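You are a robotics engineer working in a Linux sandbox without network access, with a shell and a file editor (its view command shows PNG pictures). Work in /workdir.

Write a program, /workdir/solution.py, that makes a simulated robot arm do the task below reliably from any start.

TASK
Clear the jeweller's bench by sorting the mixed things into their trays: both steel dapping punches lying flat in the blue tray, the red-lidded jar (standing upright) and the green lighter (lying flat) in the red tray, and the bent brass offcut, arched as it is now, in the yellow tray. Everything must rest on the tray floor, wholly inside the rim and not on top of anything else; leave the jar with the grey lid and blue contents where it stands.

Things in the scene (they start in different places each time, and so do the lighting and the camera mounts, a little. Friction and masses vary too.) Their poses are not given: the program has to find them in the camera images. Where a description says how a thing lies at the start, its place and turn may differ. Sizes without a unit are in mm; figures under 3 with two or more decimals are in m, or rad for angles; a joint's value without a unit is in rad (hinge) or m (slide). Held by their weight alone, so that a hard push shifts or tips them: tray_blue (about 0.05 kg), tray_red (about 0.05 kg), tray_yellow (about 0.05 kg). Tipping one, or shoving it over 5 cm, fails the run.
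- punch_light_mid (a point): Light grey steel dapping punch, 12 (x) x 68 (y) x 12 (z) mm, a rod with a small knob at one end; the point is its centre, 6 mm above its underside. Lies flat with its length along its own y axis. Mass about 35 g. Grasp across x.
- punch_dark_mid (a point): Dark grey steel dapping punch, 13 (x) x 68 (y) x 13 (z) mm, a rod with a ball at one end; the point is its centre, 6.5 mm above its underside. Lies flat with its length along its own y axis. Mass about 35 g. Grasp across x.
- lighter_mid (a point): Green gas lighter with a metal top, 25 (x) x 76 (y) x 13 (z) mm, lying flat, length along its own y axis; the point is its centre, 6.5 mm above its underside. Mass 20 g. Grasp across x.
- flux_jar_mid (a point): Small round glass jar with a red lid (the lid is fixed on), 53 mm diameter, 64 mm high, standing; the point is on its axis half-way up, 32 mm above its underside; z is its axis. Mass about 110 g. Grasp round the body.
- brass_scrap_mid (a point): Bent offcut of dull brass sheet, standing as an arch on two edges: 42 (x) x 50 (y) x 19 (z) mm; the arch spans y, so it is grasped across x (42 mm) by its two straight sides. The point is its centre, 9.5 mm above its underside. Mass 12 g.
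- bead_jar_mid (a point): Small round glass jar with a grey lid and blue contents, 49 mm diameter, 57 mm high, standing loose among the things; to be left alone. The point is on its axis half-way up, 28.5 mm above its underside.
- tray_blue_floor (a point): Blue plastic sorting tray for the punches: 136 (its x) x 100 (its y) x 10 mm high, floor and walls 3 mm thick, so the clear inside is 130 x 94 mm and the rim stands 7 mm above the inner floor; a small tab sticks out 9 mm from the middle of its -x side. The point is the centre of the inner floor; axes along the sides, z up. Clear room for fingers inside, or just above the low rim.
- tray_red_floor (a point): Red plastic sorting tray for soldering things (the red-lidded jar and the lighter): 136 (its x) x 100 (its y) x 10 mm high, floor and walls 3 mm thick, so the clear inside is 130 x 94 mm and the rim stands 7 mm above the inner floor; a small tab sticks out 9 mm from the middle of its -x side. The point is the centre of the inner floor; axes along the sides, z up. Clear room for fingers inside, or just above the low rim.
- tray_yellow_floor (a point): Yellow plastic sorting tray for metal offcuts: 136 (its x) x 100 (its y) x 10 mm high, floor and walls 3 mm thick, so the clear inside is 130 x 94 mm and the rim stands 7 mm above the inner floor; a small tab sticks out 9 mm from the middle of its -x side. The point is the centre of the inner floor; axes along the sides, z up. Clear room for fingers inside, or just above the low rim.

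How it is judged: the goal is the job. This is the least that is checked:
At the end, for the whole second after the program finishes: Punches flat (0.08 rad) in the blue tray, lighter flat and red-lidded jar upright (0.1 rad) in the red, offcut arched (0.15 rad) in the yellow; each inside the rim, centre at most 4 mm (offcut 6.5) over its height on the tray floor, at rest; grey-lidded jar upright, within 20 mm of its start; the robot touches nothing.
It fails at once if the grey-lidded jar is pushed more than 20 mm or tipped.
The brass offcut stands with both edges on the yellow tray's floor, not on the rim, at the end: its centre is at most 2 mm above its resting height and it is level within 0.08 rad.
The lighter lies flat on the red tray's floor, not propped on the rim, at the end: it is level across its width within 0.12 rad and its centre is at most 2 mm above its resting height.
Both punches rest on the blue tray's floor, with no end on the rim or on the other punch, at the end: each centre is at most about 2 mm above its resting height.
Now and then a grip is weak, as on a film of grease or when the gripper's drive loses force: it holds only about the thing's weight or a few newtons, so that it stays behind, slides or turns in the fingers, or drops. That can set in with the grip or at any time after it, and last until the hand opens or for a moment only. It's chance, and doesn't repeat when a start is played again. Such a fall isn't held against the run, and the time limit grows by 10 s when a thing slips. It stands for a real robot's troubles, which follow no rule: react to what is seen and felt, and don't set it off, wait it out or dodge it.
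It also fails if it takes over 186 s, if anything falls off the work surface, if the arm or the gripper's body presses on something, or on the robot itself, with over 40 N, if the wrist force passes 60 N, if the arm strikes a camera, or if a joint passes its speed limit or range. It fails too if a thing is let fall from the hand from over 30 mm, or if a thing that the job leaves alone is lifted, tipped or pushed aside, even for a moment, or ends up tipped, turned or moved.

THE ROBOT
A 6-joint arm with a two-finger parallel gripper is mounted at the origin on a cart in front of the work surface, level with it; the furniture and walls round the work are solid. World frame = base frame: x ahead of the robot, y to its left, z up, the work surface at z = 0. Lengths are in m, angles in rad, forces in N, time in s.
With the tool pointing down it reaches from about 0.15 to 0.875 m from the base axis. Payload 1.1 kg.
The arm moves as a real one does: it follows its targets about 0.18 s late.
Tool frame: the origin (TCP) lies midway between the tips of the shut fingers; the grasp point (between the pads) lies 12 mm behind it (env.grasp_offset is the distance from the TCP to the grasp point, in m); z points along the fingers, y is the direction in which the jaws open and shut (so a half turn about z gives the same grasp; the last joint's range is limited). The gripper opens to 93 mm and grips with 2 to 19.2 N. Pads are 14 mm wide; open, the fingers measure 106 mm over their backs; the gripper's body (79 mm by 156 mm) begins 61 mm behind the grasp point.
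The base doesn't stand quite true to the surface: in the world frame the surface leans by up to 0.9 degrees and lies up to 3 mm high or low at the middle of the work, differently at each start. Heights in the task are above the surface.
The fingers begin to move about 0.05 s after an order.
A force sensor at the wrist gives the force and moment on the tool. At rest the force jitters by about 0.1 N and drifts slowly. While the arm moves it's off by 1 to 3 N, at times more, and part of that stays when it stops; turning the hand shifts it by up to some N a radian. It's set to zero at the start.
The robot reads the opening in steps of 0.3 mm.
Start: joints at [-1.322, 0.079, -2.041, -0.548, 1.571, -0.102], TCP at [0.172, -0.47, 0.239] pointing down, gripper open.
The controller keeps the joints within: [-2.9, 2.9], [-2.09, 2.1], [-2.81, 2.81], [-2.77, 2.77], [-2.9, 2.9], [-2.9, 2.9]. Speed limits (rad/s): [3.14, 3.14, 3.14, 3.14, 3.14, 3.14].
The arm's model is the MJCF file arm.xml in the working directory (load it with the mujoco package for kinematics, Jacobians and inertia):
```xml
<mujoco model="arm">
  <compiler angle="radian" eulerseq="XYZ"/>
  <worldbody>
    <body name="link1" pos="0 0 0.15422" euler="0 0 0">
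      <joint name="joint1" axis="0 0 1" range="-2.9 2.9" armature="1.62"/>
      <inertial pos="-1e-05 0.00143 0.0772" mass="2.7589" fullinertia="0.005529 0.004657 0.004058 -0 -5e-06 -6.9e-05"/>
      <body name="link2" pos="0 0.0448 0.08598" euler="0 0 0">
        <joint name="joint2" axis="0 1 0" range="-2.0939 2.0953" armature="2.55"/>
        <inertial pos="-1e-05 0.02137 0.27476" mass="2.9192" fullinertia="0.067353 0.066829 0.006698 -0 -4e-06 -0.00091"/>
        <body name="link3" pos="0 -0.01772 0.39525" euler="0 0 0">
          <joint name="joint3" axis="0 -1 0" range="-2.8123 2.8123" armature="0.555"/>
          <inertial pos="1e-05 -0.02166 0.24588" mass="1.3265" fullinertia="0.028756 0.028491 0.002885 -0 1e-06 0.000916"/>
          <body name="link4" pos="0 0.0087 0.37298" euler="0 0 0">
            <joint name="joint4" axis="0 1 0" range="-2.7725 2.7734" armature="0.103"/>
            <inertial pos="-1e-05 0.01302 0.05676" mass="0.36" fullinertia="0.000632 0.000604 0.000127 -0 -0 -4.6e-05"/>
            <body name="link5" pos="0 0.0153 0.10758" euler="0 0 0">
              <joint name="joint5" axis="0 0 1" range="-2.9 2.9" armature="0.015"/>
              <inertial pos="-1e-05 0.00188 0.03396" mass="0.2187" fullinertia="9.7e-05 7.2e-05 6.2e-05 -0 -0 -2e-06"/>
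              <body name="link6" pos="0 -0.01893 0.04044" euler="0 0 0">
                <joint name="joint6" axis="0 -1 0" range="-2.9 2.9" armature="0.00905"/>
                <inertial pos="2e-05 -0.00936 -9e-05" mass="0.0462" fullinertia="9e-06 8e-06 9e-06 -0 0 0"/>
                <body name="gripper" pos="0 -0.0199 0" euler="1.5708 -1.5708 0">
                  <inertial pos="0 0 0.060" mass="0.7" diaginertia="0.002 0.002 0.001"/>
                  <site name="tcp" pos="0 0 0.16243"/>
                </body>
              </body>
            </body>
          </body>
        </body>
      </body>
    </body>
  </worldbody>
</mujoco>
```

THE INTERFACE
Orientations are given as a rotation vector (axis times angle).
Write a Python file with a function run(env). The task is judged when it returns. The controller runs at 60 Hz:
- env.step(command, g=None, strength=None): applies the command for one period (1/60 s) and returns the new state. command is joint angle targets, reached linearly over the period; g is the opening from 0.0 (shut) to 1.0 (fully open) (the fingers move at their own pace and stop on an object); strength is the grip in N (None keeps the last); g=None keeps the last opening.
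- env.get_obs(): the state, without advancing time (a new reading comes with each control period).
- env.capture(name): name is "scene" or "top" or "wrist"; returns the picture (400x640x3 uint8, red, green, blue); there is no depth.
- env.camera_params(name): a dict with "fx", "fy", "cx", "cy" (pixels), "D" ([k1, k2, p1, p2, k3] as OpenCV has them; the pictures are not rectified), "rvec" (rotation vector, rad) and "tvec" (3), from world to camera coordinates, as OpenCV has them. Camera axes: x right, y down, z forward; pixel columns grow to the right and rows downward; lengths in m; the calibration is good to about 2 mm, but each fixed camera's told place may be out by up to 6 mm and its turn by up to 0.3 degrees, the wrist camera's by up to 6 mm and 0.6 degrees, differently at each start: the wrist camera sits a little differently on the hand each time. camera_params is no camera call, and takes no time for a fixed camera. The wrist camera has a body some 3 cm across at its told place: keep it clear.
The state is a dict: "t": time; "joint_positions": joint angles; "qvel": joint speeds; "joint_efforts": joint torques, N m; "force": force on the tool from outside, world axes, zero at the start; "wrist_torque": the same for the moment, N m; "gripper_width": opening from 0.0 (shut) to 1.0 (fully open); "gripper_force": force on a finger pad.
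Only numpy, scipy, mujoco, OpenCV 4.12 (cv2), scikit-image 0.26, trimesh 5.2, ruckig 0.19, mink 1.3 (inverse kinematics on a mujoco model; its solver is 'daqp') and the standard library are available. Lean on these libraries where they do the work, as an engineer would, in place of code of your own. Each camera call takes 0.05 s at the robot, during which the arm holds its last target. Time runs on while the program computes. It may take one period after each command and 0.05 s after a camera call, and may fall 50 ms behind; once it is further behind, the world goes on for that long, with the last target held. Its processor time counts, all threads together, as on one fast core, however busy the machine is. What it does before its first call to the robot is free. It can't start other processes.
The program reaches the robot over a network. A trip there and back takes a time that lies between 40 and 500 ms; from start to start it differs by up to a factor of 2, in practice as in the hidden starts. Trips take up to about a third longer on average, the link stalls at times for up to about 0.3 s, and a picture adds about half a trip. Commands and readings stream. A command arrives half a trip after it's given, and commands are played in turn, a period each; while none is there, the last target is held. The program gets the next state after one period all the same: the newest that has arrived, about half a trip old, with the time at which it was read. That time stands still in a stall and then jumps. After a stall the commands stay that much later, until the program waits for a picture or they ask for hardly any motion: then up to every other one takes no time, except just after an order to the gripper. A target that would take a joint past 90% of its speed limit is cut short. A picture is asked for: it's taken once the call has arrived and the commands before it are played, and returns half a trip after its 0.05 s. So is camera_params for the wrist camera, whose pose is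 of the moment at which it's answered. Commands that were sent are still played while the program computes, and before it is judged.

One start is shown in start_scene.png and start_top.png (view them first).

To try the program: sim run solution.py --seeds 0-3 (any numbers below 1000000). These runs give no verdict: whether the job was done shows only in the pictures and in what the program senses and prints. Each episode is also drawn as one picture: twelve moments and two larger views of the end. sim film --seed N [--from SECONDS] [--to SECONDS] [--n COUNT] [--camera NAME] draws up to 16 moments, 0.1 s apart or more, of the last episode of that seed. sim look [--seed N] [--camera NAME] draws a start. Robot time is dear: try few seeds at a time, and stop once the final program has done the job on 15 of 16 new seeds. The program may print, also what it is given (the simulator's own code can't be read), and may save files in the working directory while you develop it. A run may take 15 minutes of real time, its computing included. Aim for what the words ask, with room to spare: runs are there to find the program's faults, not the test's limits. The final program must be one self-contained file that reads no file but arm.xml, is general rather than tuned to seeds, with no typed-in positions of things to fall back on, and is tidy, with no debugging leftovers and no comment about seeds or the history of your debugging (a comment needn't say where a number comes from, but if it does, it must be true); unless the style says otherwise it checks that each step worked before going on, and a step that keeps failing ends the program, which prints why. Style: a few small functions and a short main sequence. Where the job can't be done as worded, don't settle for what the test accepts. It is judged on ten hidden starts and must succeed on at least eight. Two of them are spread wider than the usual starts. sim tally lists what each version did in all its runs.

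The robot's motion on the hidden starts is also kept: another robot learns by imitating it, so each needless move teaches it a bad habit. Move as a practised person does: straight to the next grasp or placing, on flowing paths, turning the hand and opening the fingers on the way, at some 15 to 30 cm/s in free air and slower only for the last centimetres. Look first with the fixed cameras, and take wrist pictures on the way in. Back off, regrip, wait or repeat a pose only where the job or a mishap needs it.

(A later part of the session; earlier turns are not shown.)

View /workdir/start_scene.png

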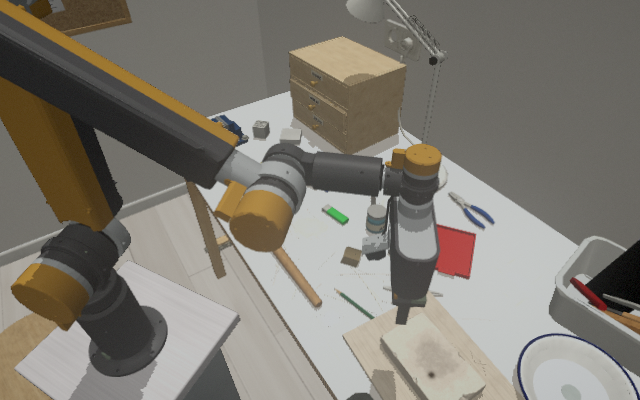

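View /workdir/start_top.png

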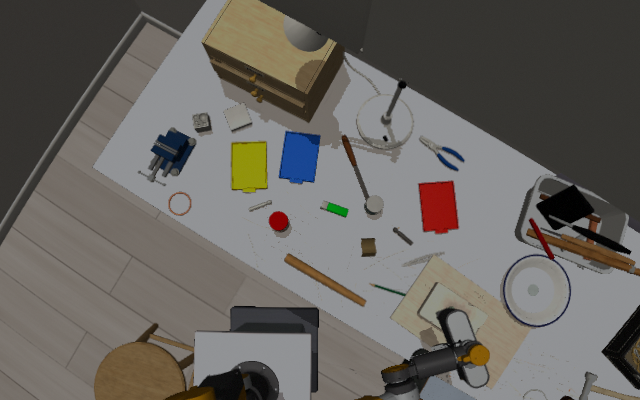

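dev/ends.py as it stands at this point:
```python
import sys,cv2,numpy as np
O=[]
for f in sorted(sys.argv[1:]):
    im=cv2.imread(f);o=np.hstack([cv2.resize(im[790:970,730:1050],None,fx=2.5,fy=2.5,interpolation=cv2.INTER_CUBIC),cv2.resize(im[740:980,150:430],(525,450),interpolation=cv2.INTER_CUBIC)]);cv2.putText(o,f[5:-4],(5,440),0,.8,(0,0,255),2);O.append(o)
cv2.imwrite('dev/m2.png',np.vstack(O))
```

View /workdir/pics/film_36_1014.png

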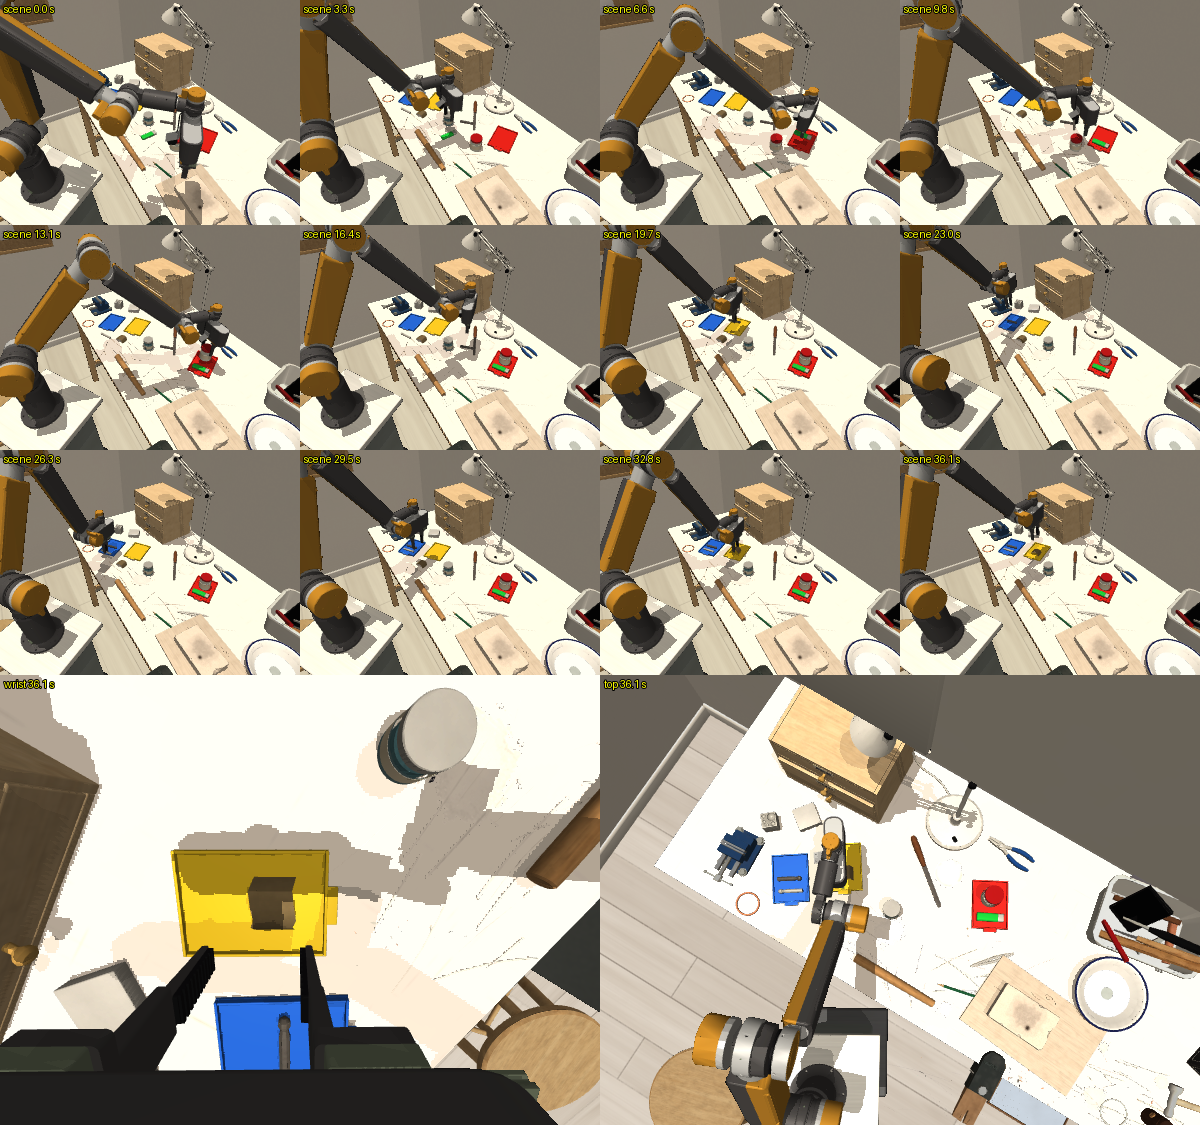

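```bash
cd /workdir && cp solution.py dev/v10.py; sim run solution.py --seeds 2000-2003 | grep -v drawn; python dev/ends.py pics/film_*_200[0-3].png
```

View /workdir/dev/m2.png

```text
seed 2000: ran (43.17 s, 1.27 s of it while the program computed)
  peaks (forces smoothed over 0.04 s; joint_speed as a share of its limit): {'wrist_N': 2.09, 'joint_speed': 0.65}
  printed:
    the first punch slipped out
    all sorted
seed 2001: ran (42.38 s, 1.07 s of it while the program computed)
  peaks (forces smoothed over 0.04 s; joint_speed as a share of its limit): {'wrist_N': 2.02, 'joint_speed': 0.62}
  printed:
    all sorted
seed 2002: ran (40.0 s, 0.96 s of it while the program computed)
  peaks (forces smoothed over 0.04 s; joint_speed as a share of its limit): {'wrist_N': 1.61, 'joint_speed': 0.62}
  printed:
    all sorted
seed 2003: ran (41.99 s, 1.04 s of it while the program computed)
  peaks (forces smoothed over 0.04 s; joint_speed as a share of its limit): {'wrist_N': 11.88, 'joint_speed': 0.6}
  printed:
    all sorted
4 run
```

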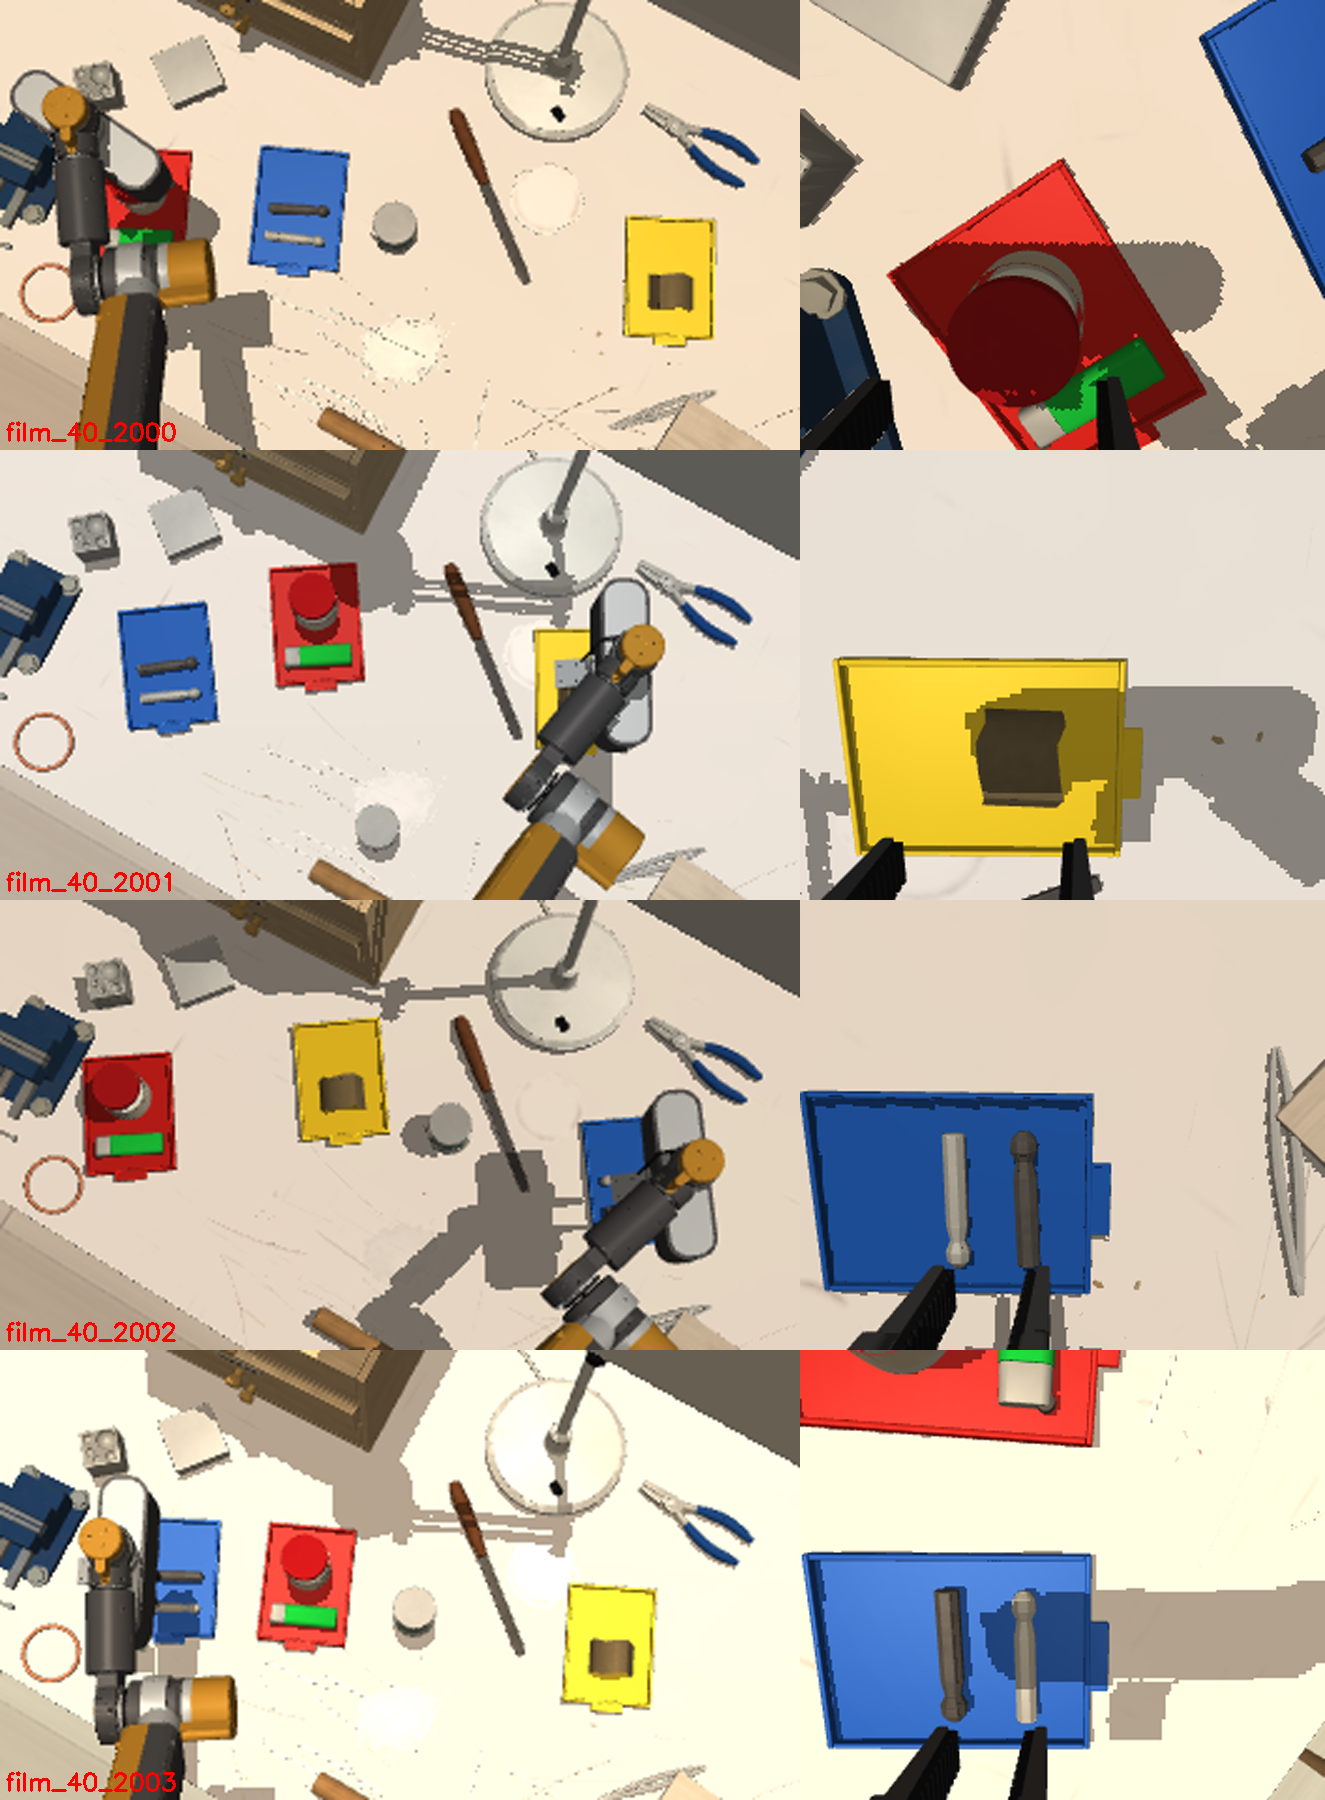

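```bash
cd /workdir && sim run solution.py --seeds 2004-2007 | grep -v drawn; python dev/ends.py pics/film_*_200[4-7].png
```

View /workdir/dev/m2.png

View /workdir/pics/film_40_2003.png

```text
seed 2004: ran (40.69 s, 1.07 s of it while the program computed)
  peaks (forces smoothed over 0.04 s; joint_speed as a share of its limit): {'wrist_N': 2.04, 'joint_speed': 0.63}
  printed:
    all sorted
seed 2005: ran (38.58 s, 1.16 s of it while the program computed)
  peaks (forces smoothed over 0.04 s; joint_speed as a share of its limit): {'wrist_N': 1.69, 'joint_speed': 0.55}
  printed:
    all sorted
seed 2006: ran (38.77 s, 0.87 s of it while the program computed)
  peaks (forces smoothed over 0.04 s; joint_speed as a share of its limit): {'wrist_N': 1.71, 'joint_speed': 0.62}
  printed:
    all sorted
seed 2007: ran (38.37 s, 1.07 s of it while the program computed)
  peaks (forces smoothed over 0.04 s; joint_speed as a share of its limit): {'wrist_N': 1.74, 'joint_speed': 0.66}
  printed:
    all sorted
4 run
```

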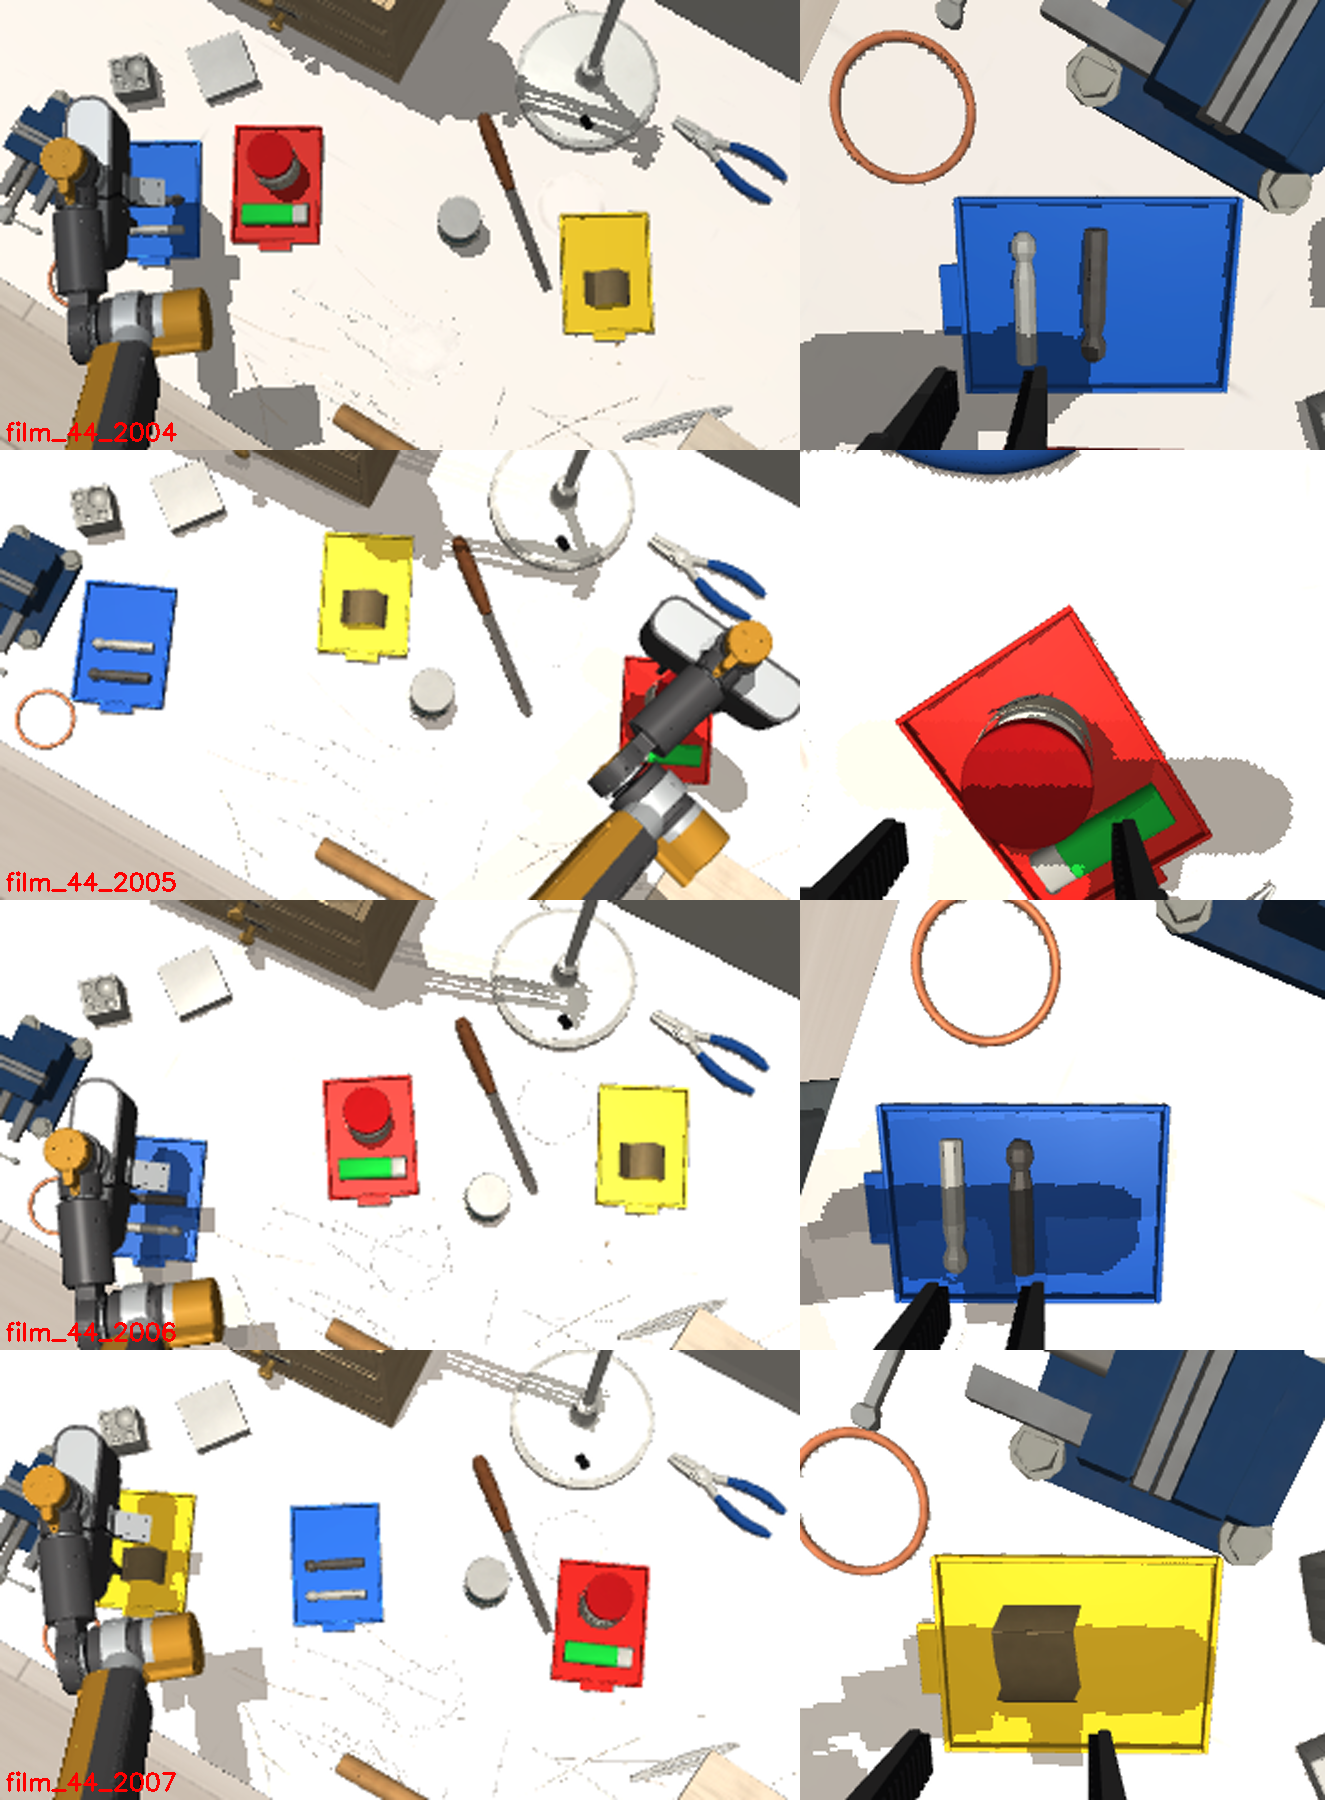

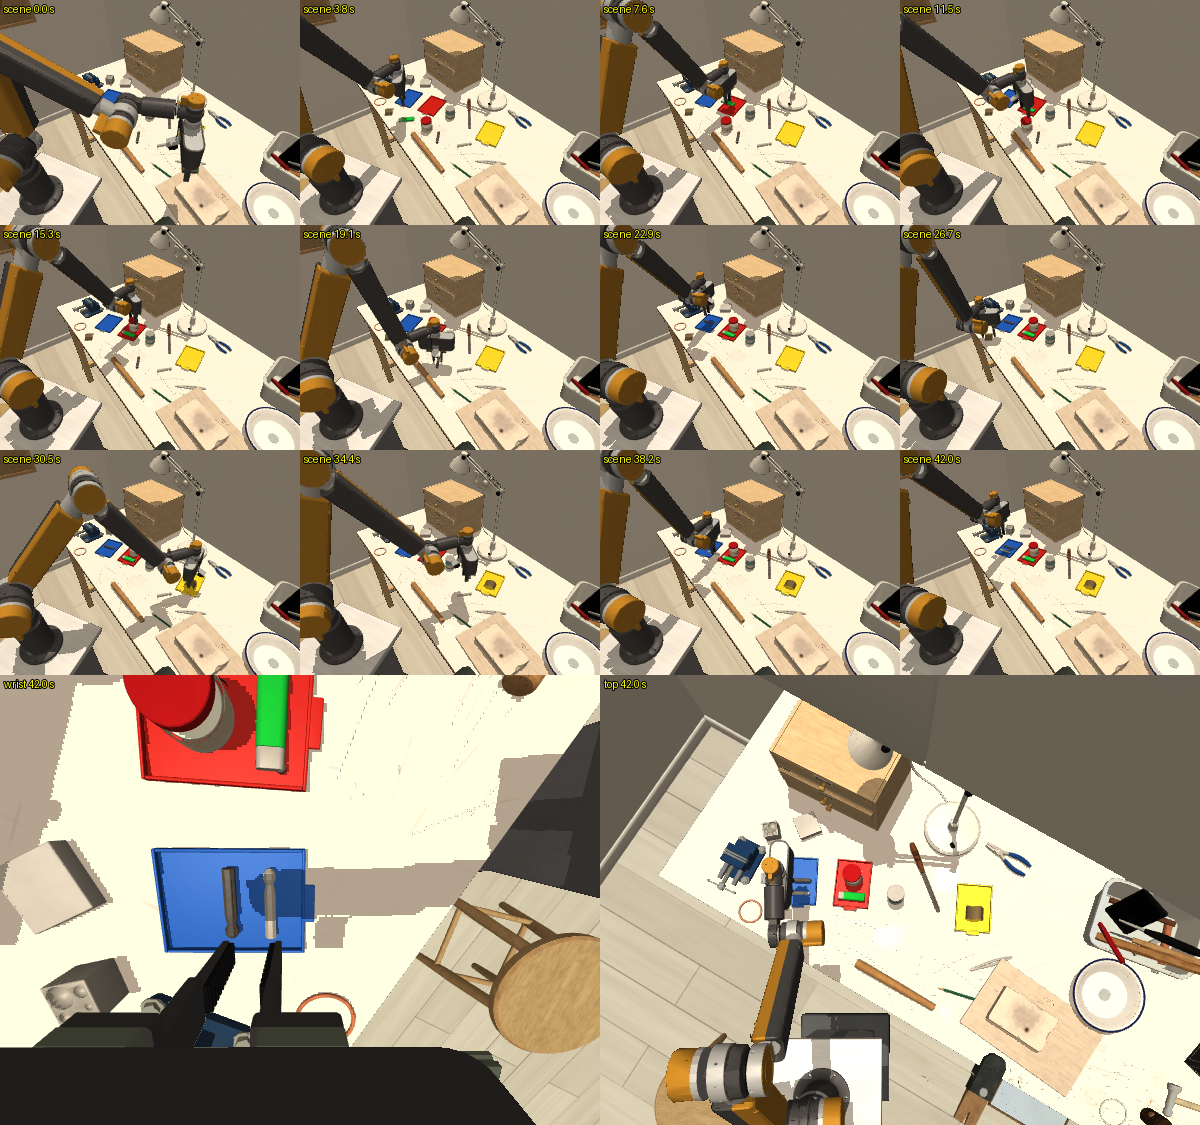

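```bash
cd /workdir && sim run solution.py --seeds 2008-2011 | grep -v drawn; python dev/ends.py pics/film_*_200[89].png pics/film_*_201[01].png
```

View /workdir/dev/m2.png

```text
seed 2008: ran (38.67 s, 0.89 s of it while the program computed)
  peaks (forces smoothed over 0.04 s; joint_speed as a share of its limit): {'wrist_N': 1.78, 'joint_speed': 0.59}
  printed:
    all sorted
seed 2009: ran (39.7 s, 1.03 s of it while the program computed)
  peaks (forces smoothed over 0.04 s; joint_speed as a share of its limit): {'wrist_N': 2.1, 'joint_speed': 0.63}
  printed:
    all sorted
seed 2010: ran (41.19 s, 1.02 s of it while the program computed)
  peaks (forces smoothed over 0.04 s; joint_speed as a share of its limit): {'wrist_N': 1.89, 'joint_speed': 0.52}
  printed:
    all sorted
seed 2011: ran (42.91 s, 1.23 s of it while the program computed)
  peaks (forces smoothed over 0.04 s; joint_speed as a share of its limit): {'wrist_N': 1.52, 'joint_speed': 0.61}
  printed:
    the lighter slipped out
    all sorted
4 run
```

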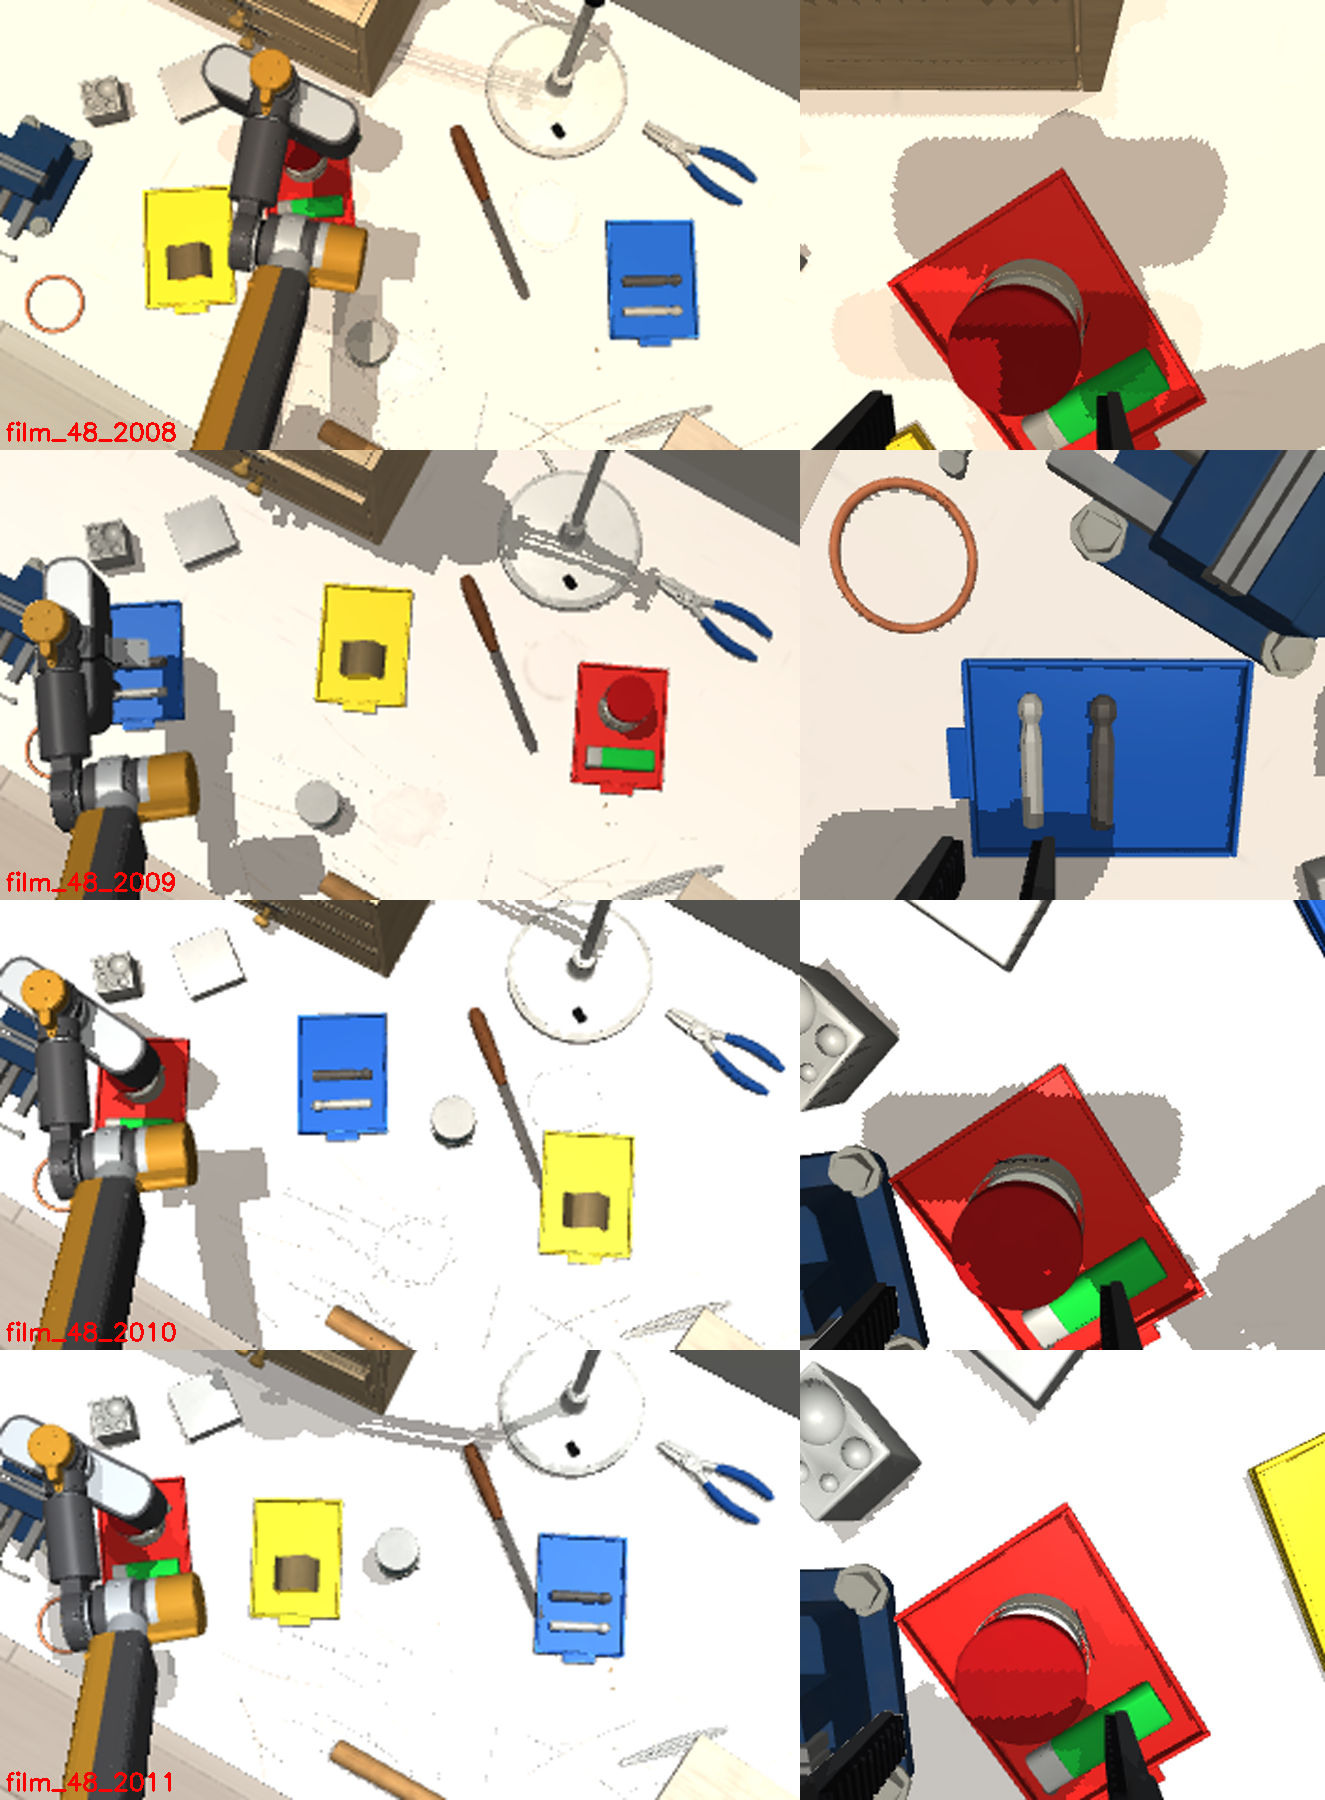

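```bash
cd /workdir && sim run solution.py --seeds 2012-2015 | grep -v drawn; python dev/ends.py pics/film_*_201[2-5].png; sim tally | tail -3
```

View /workdir/dev/m2.png

```text
seed 2012: ran (43.36 s, 1.1 s of it while the program computed)
  peaks (forces smoothed over 0.04 s; joint_speed as a share of its limit): {'wrist_N': 1.58, 'joint_speed': 0.5}
  printed:
    the red jar slipped out
    all sorted
seed 2013: ran (37.71 s, 0.95 s of it while the program computed)
  peaks (forces smoothed over 0.04 s; joint_speed as a share of its limit): {'wrist_N': 1.82, 'joint_speed': 0.65}
  printed:
    all sorted
seed 2014: ran (36.97 s, 0.88 s of it while the program computed)
  peaks (forces smoothed over 0.04 s; joint_speed as a share of its limit): {'wrist_N': 1.85, 'joint_speed': 0.57}
  printed:
    all sorted
seed 2015: ran (48.43 s, 0.9 s of it while the program computed)
  peaks (forces smoothed over 0.04 s; joint_speed as a share of its limit): {'wrist_N': 1.71, 'joint_speed': 0.56}
  printed:
    the red jar slipped out
    the red jar slipped out
    all sorted
4 run
version 8, solution.py: 16 runs, on seeds 1000-1015; peak wrist force 8 N, highest fall 1 mm, largest shift of a thing to be left alone 0 mm
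version 9, dev/try.py: 1 runs, on seeds 1014; peak wrist force 15 N, highest fall 1 mm, largest shift of a thing to be left alone 0 mm
version 10, solution.py as it stands: 17 runs, on seeds 1014,2000-2015; peak wrist force 12 N, highest fall 2 mm, largest shift of a thing to be left alone 0 mm
```

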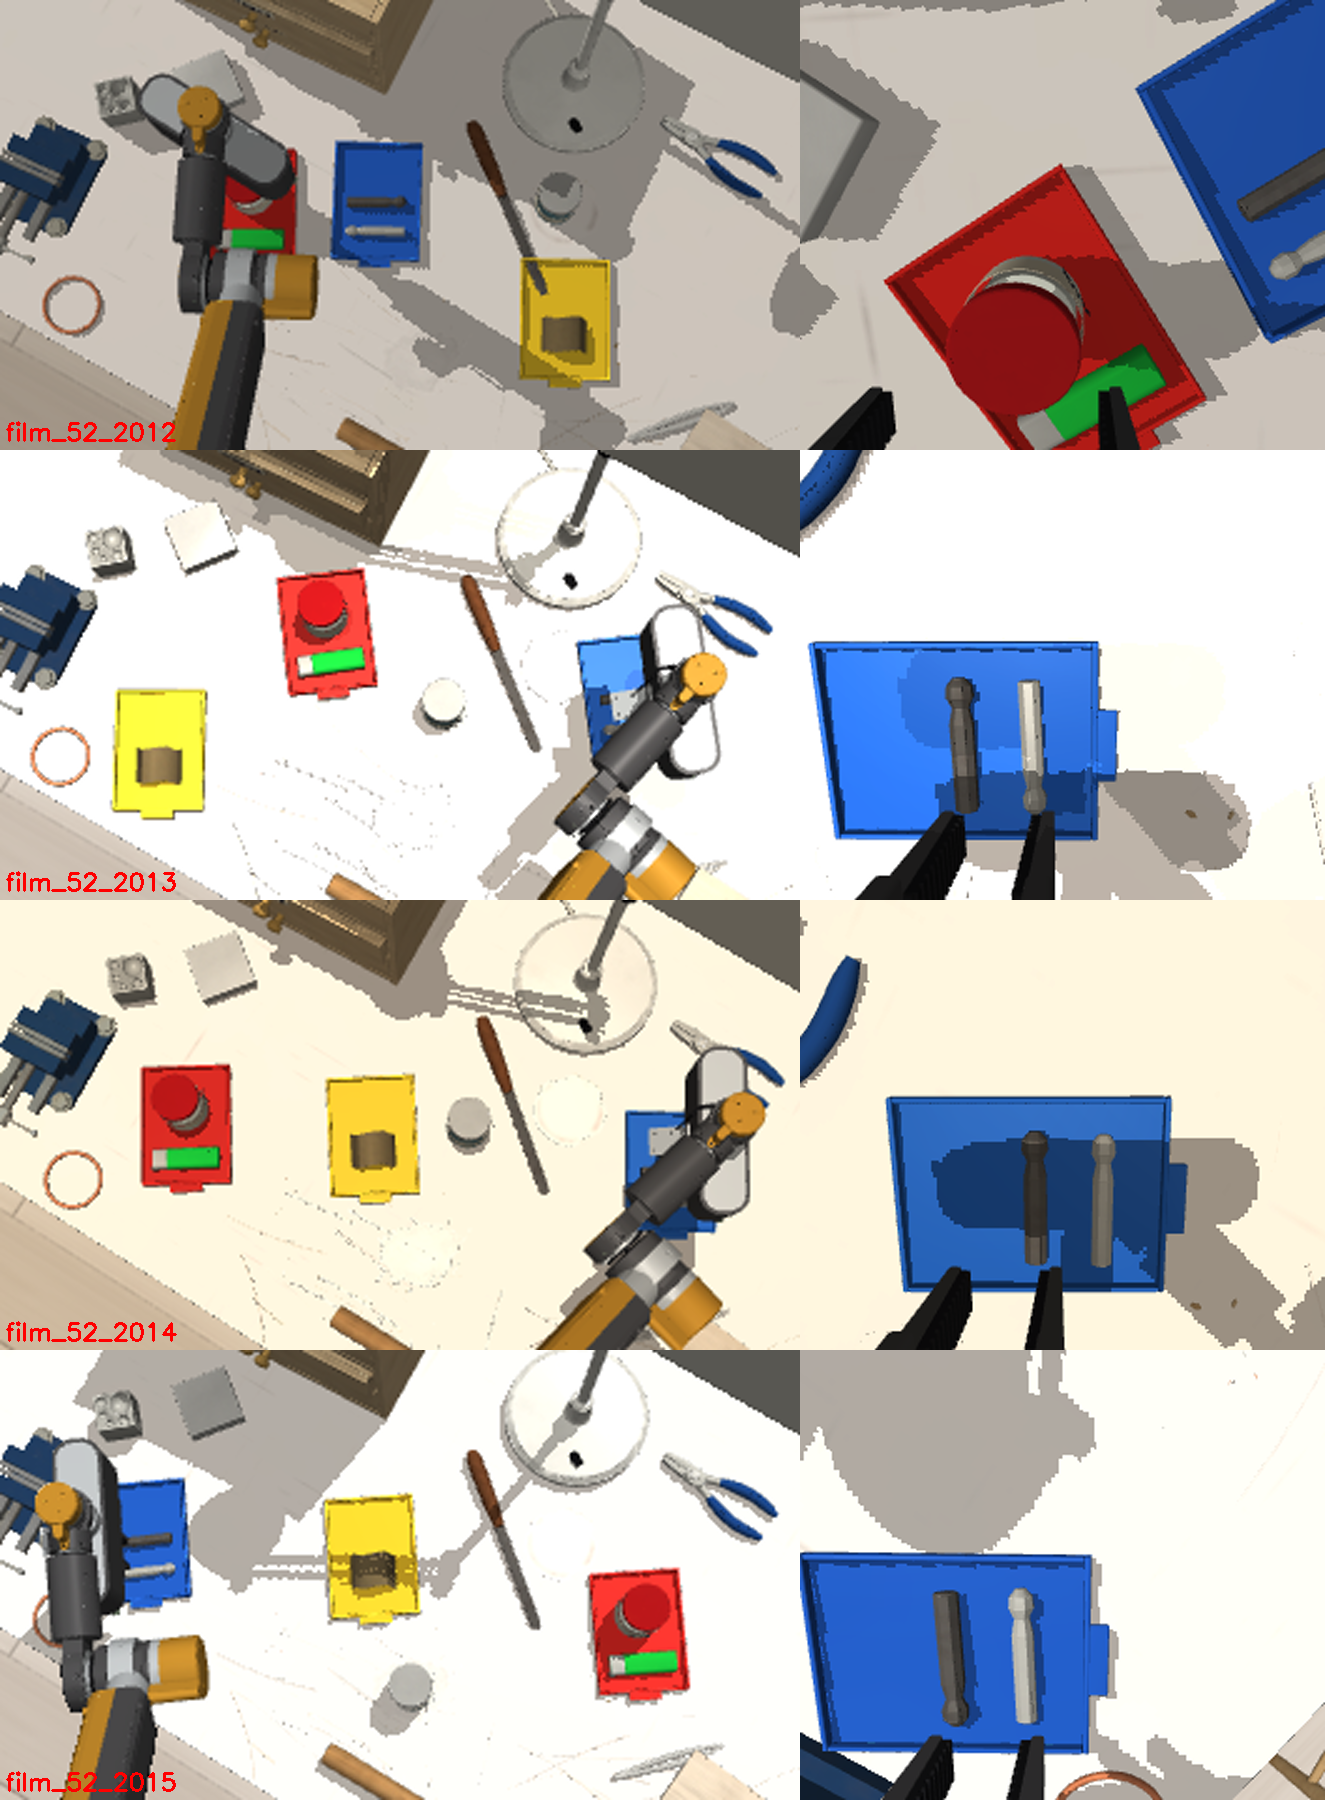

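```bash
cd /workdir && sim film --seed 2013 --n 16 --camera wrist; cmp solution.py dev/v10.py && echo same; awk 'length>120' solution.py | wc -l; grep -n -i "seed\|debug\|open(" solution.py
```

```text
picture: /workdir/pics/part_3_2013.png
same
0
```

View /workdir/pics/part_3_2013.png

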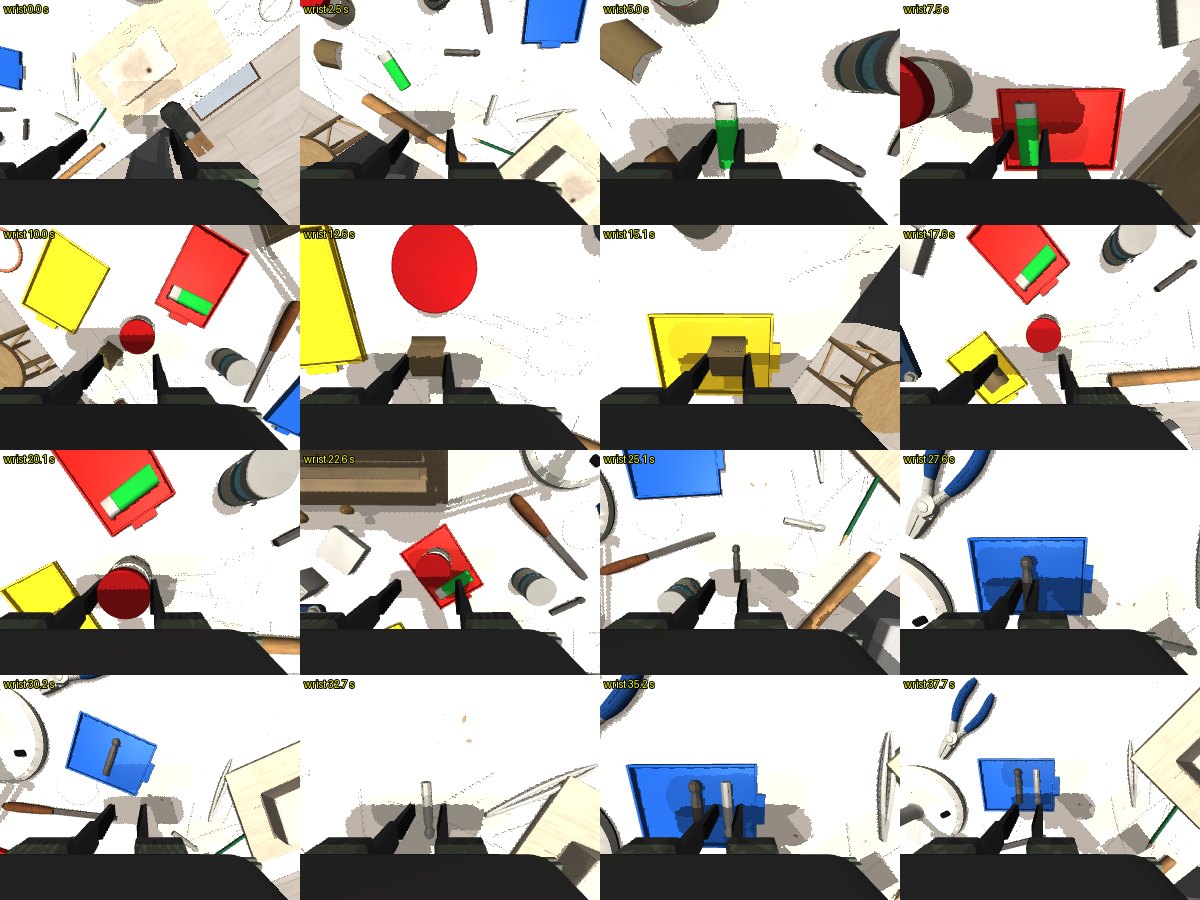

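```bash
cd /workdir && sim film --seed 2013 --from 15.0 --to 17.2 --n 6 --camera wrist
```

View /workdir/pics/part_4_2013.png

```text
picture: /workdir/pics/part_4_2013.png
```

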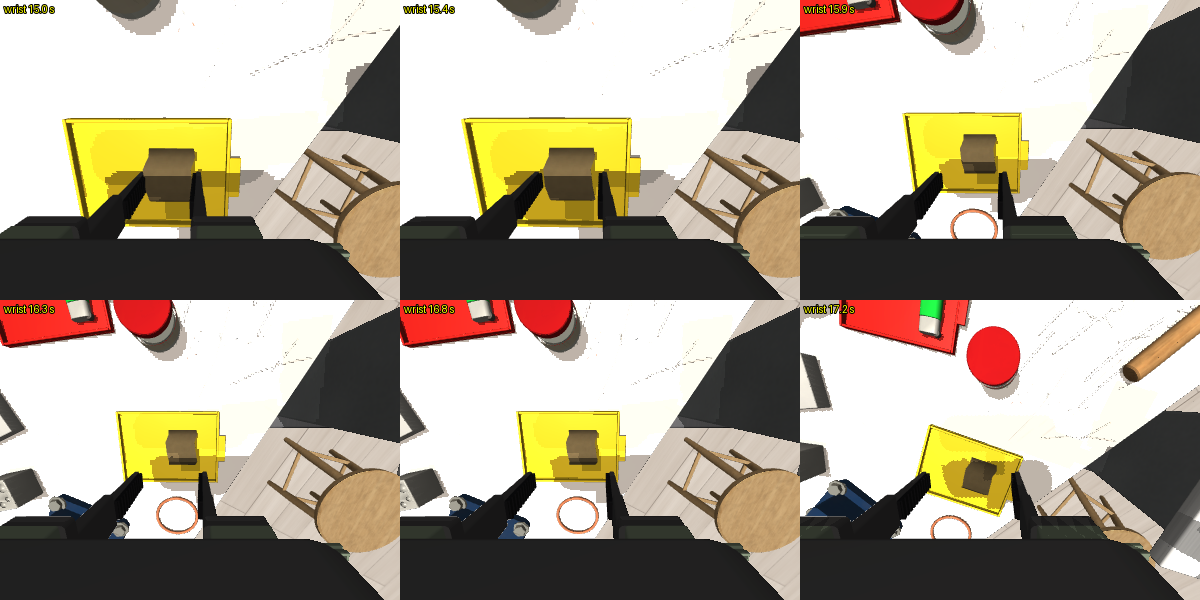

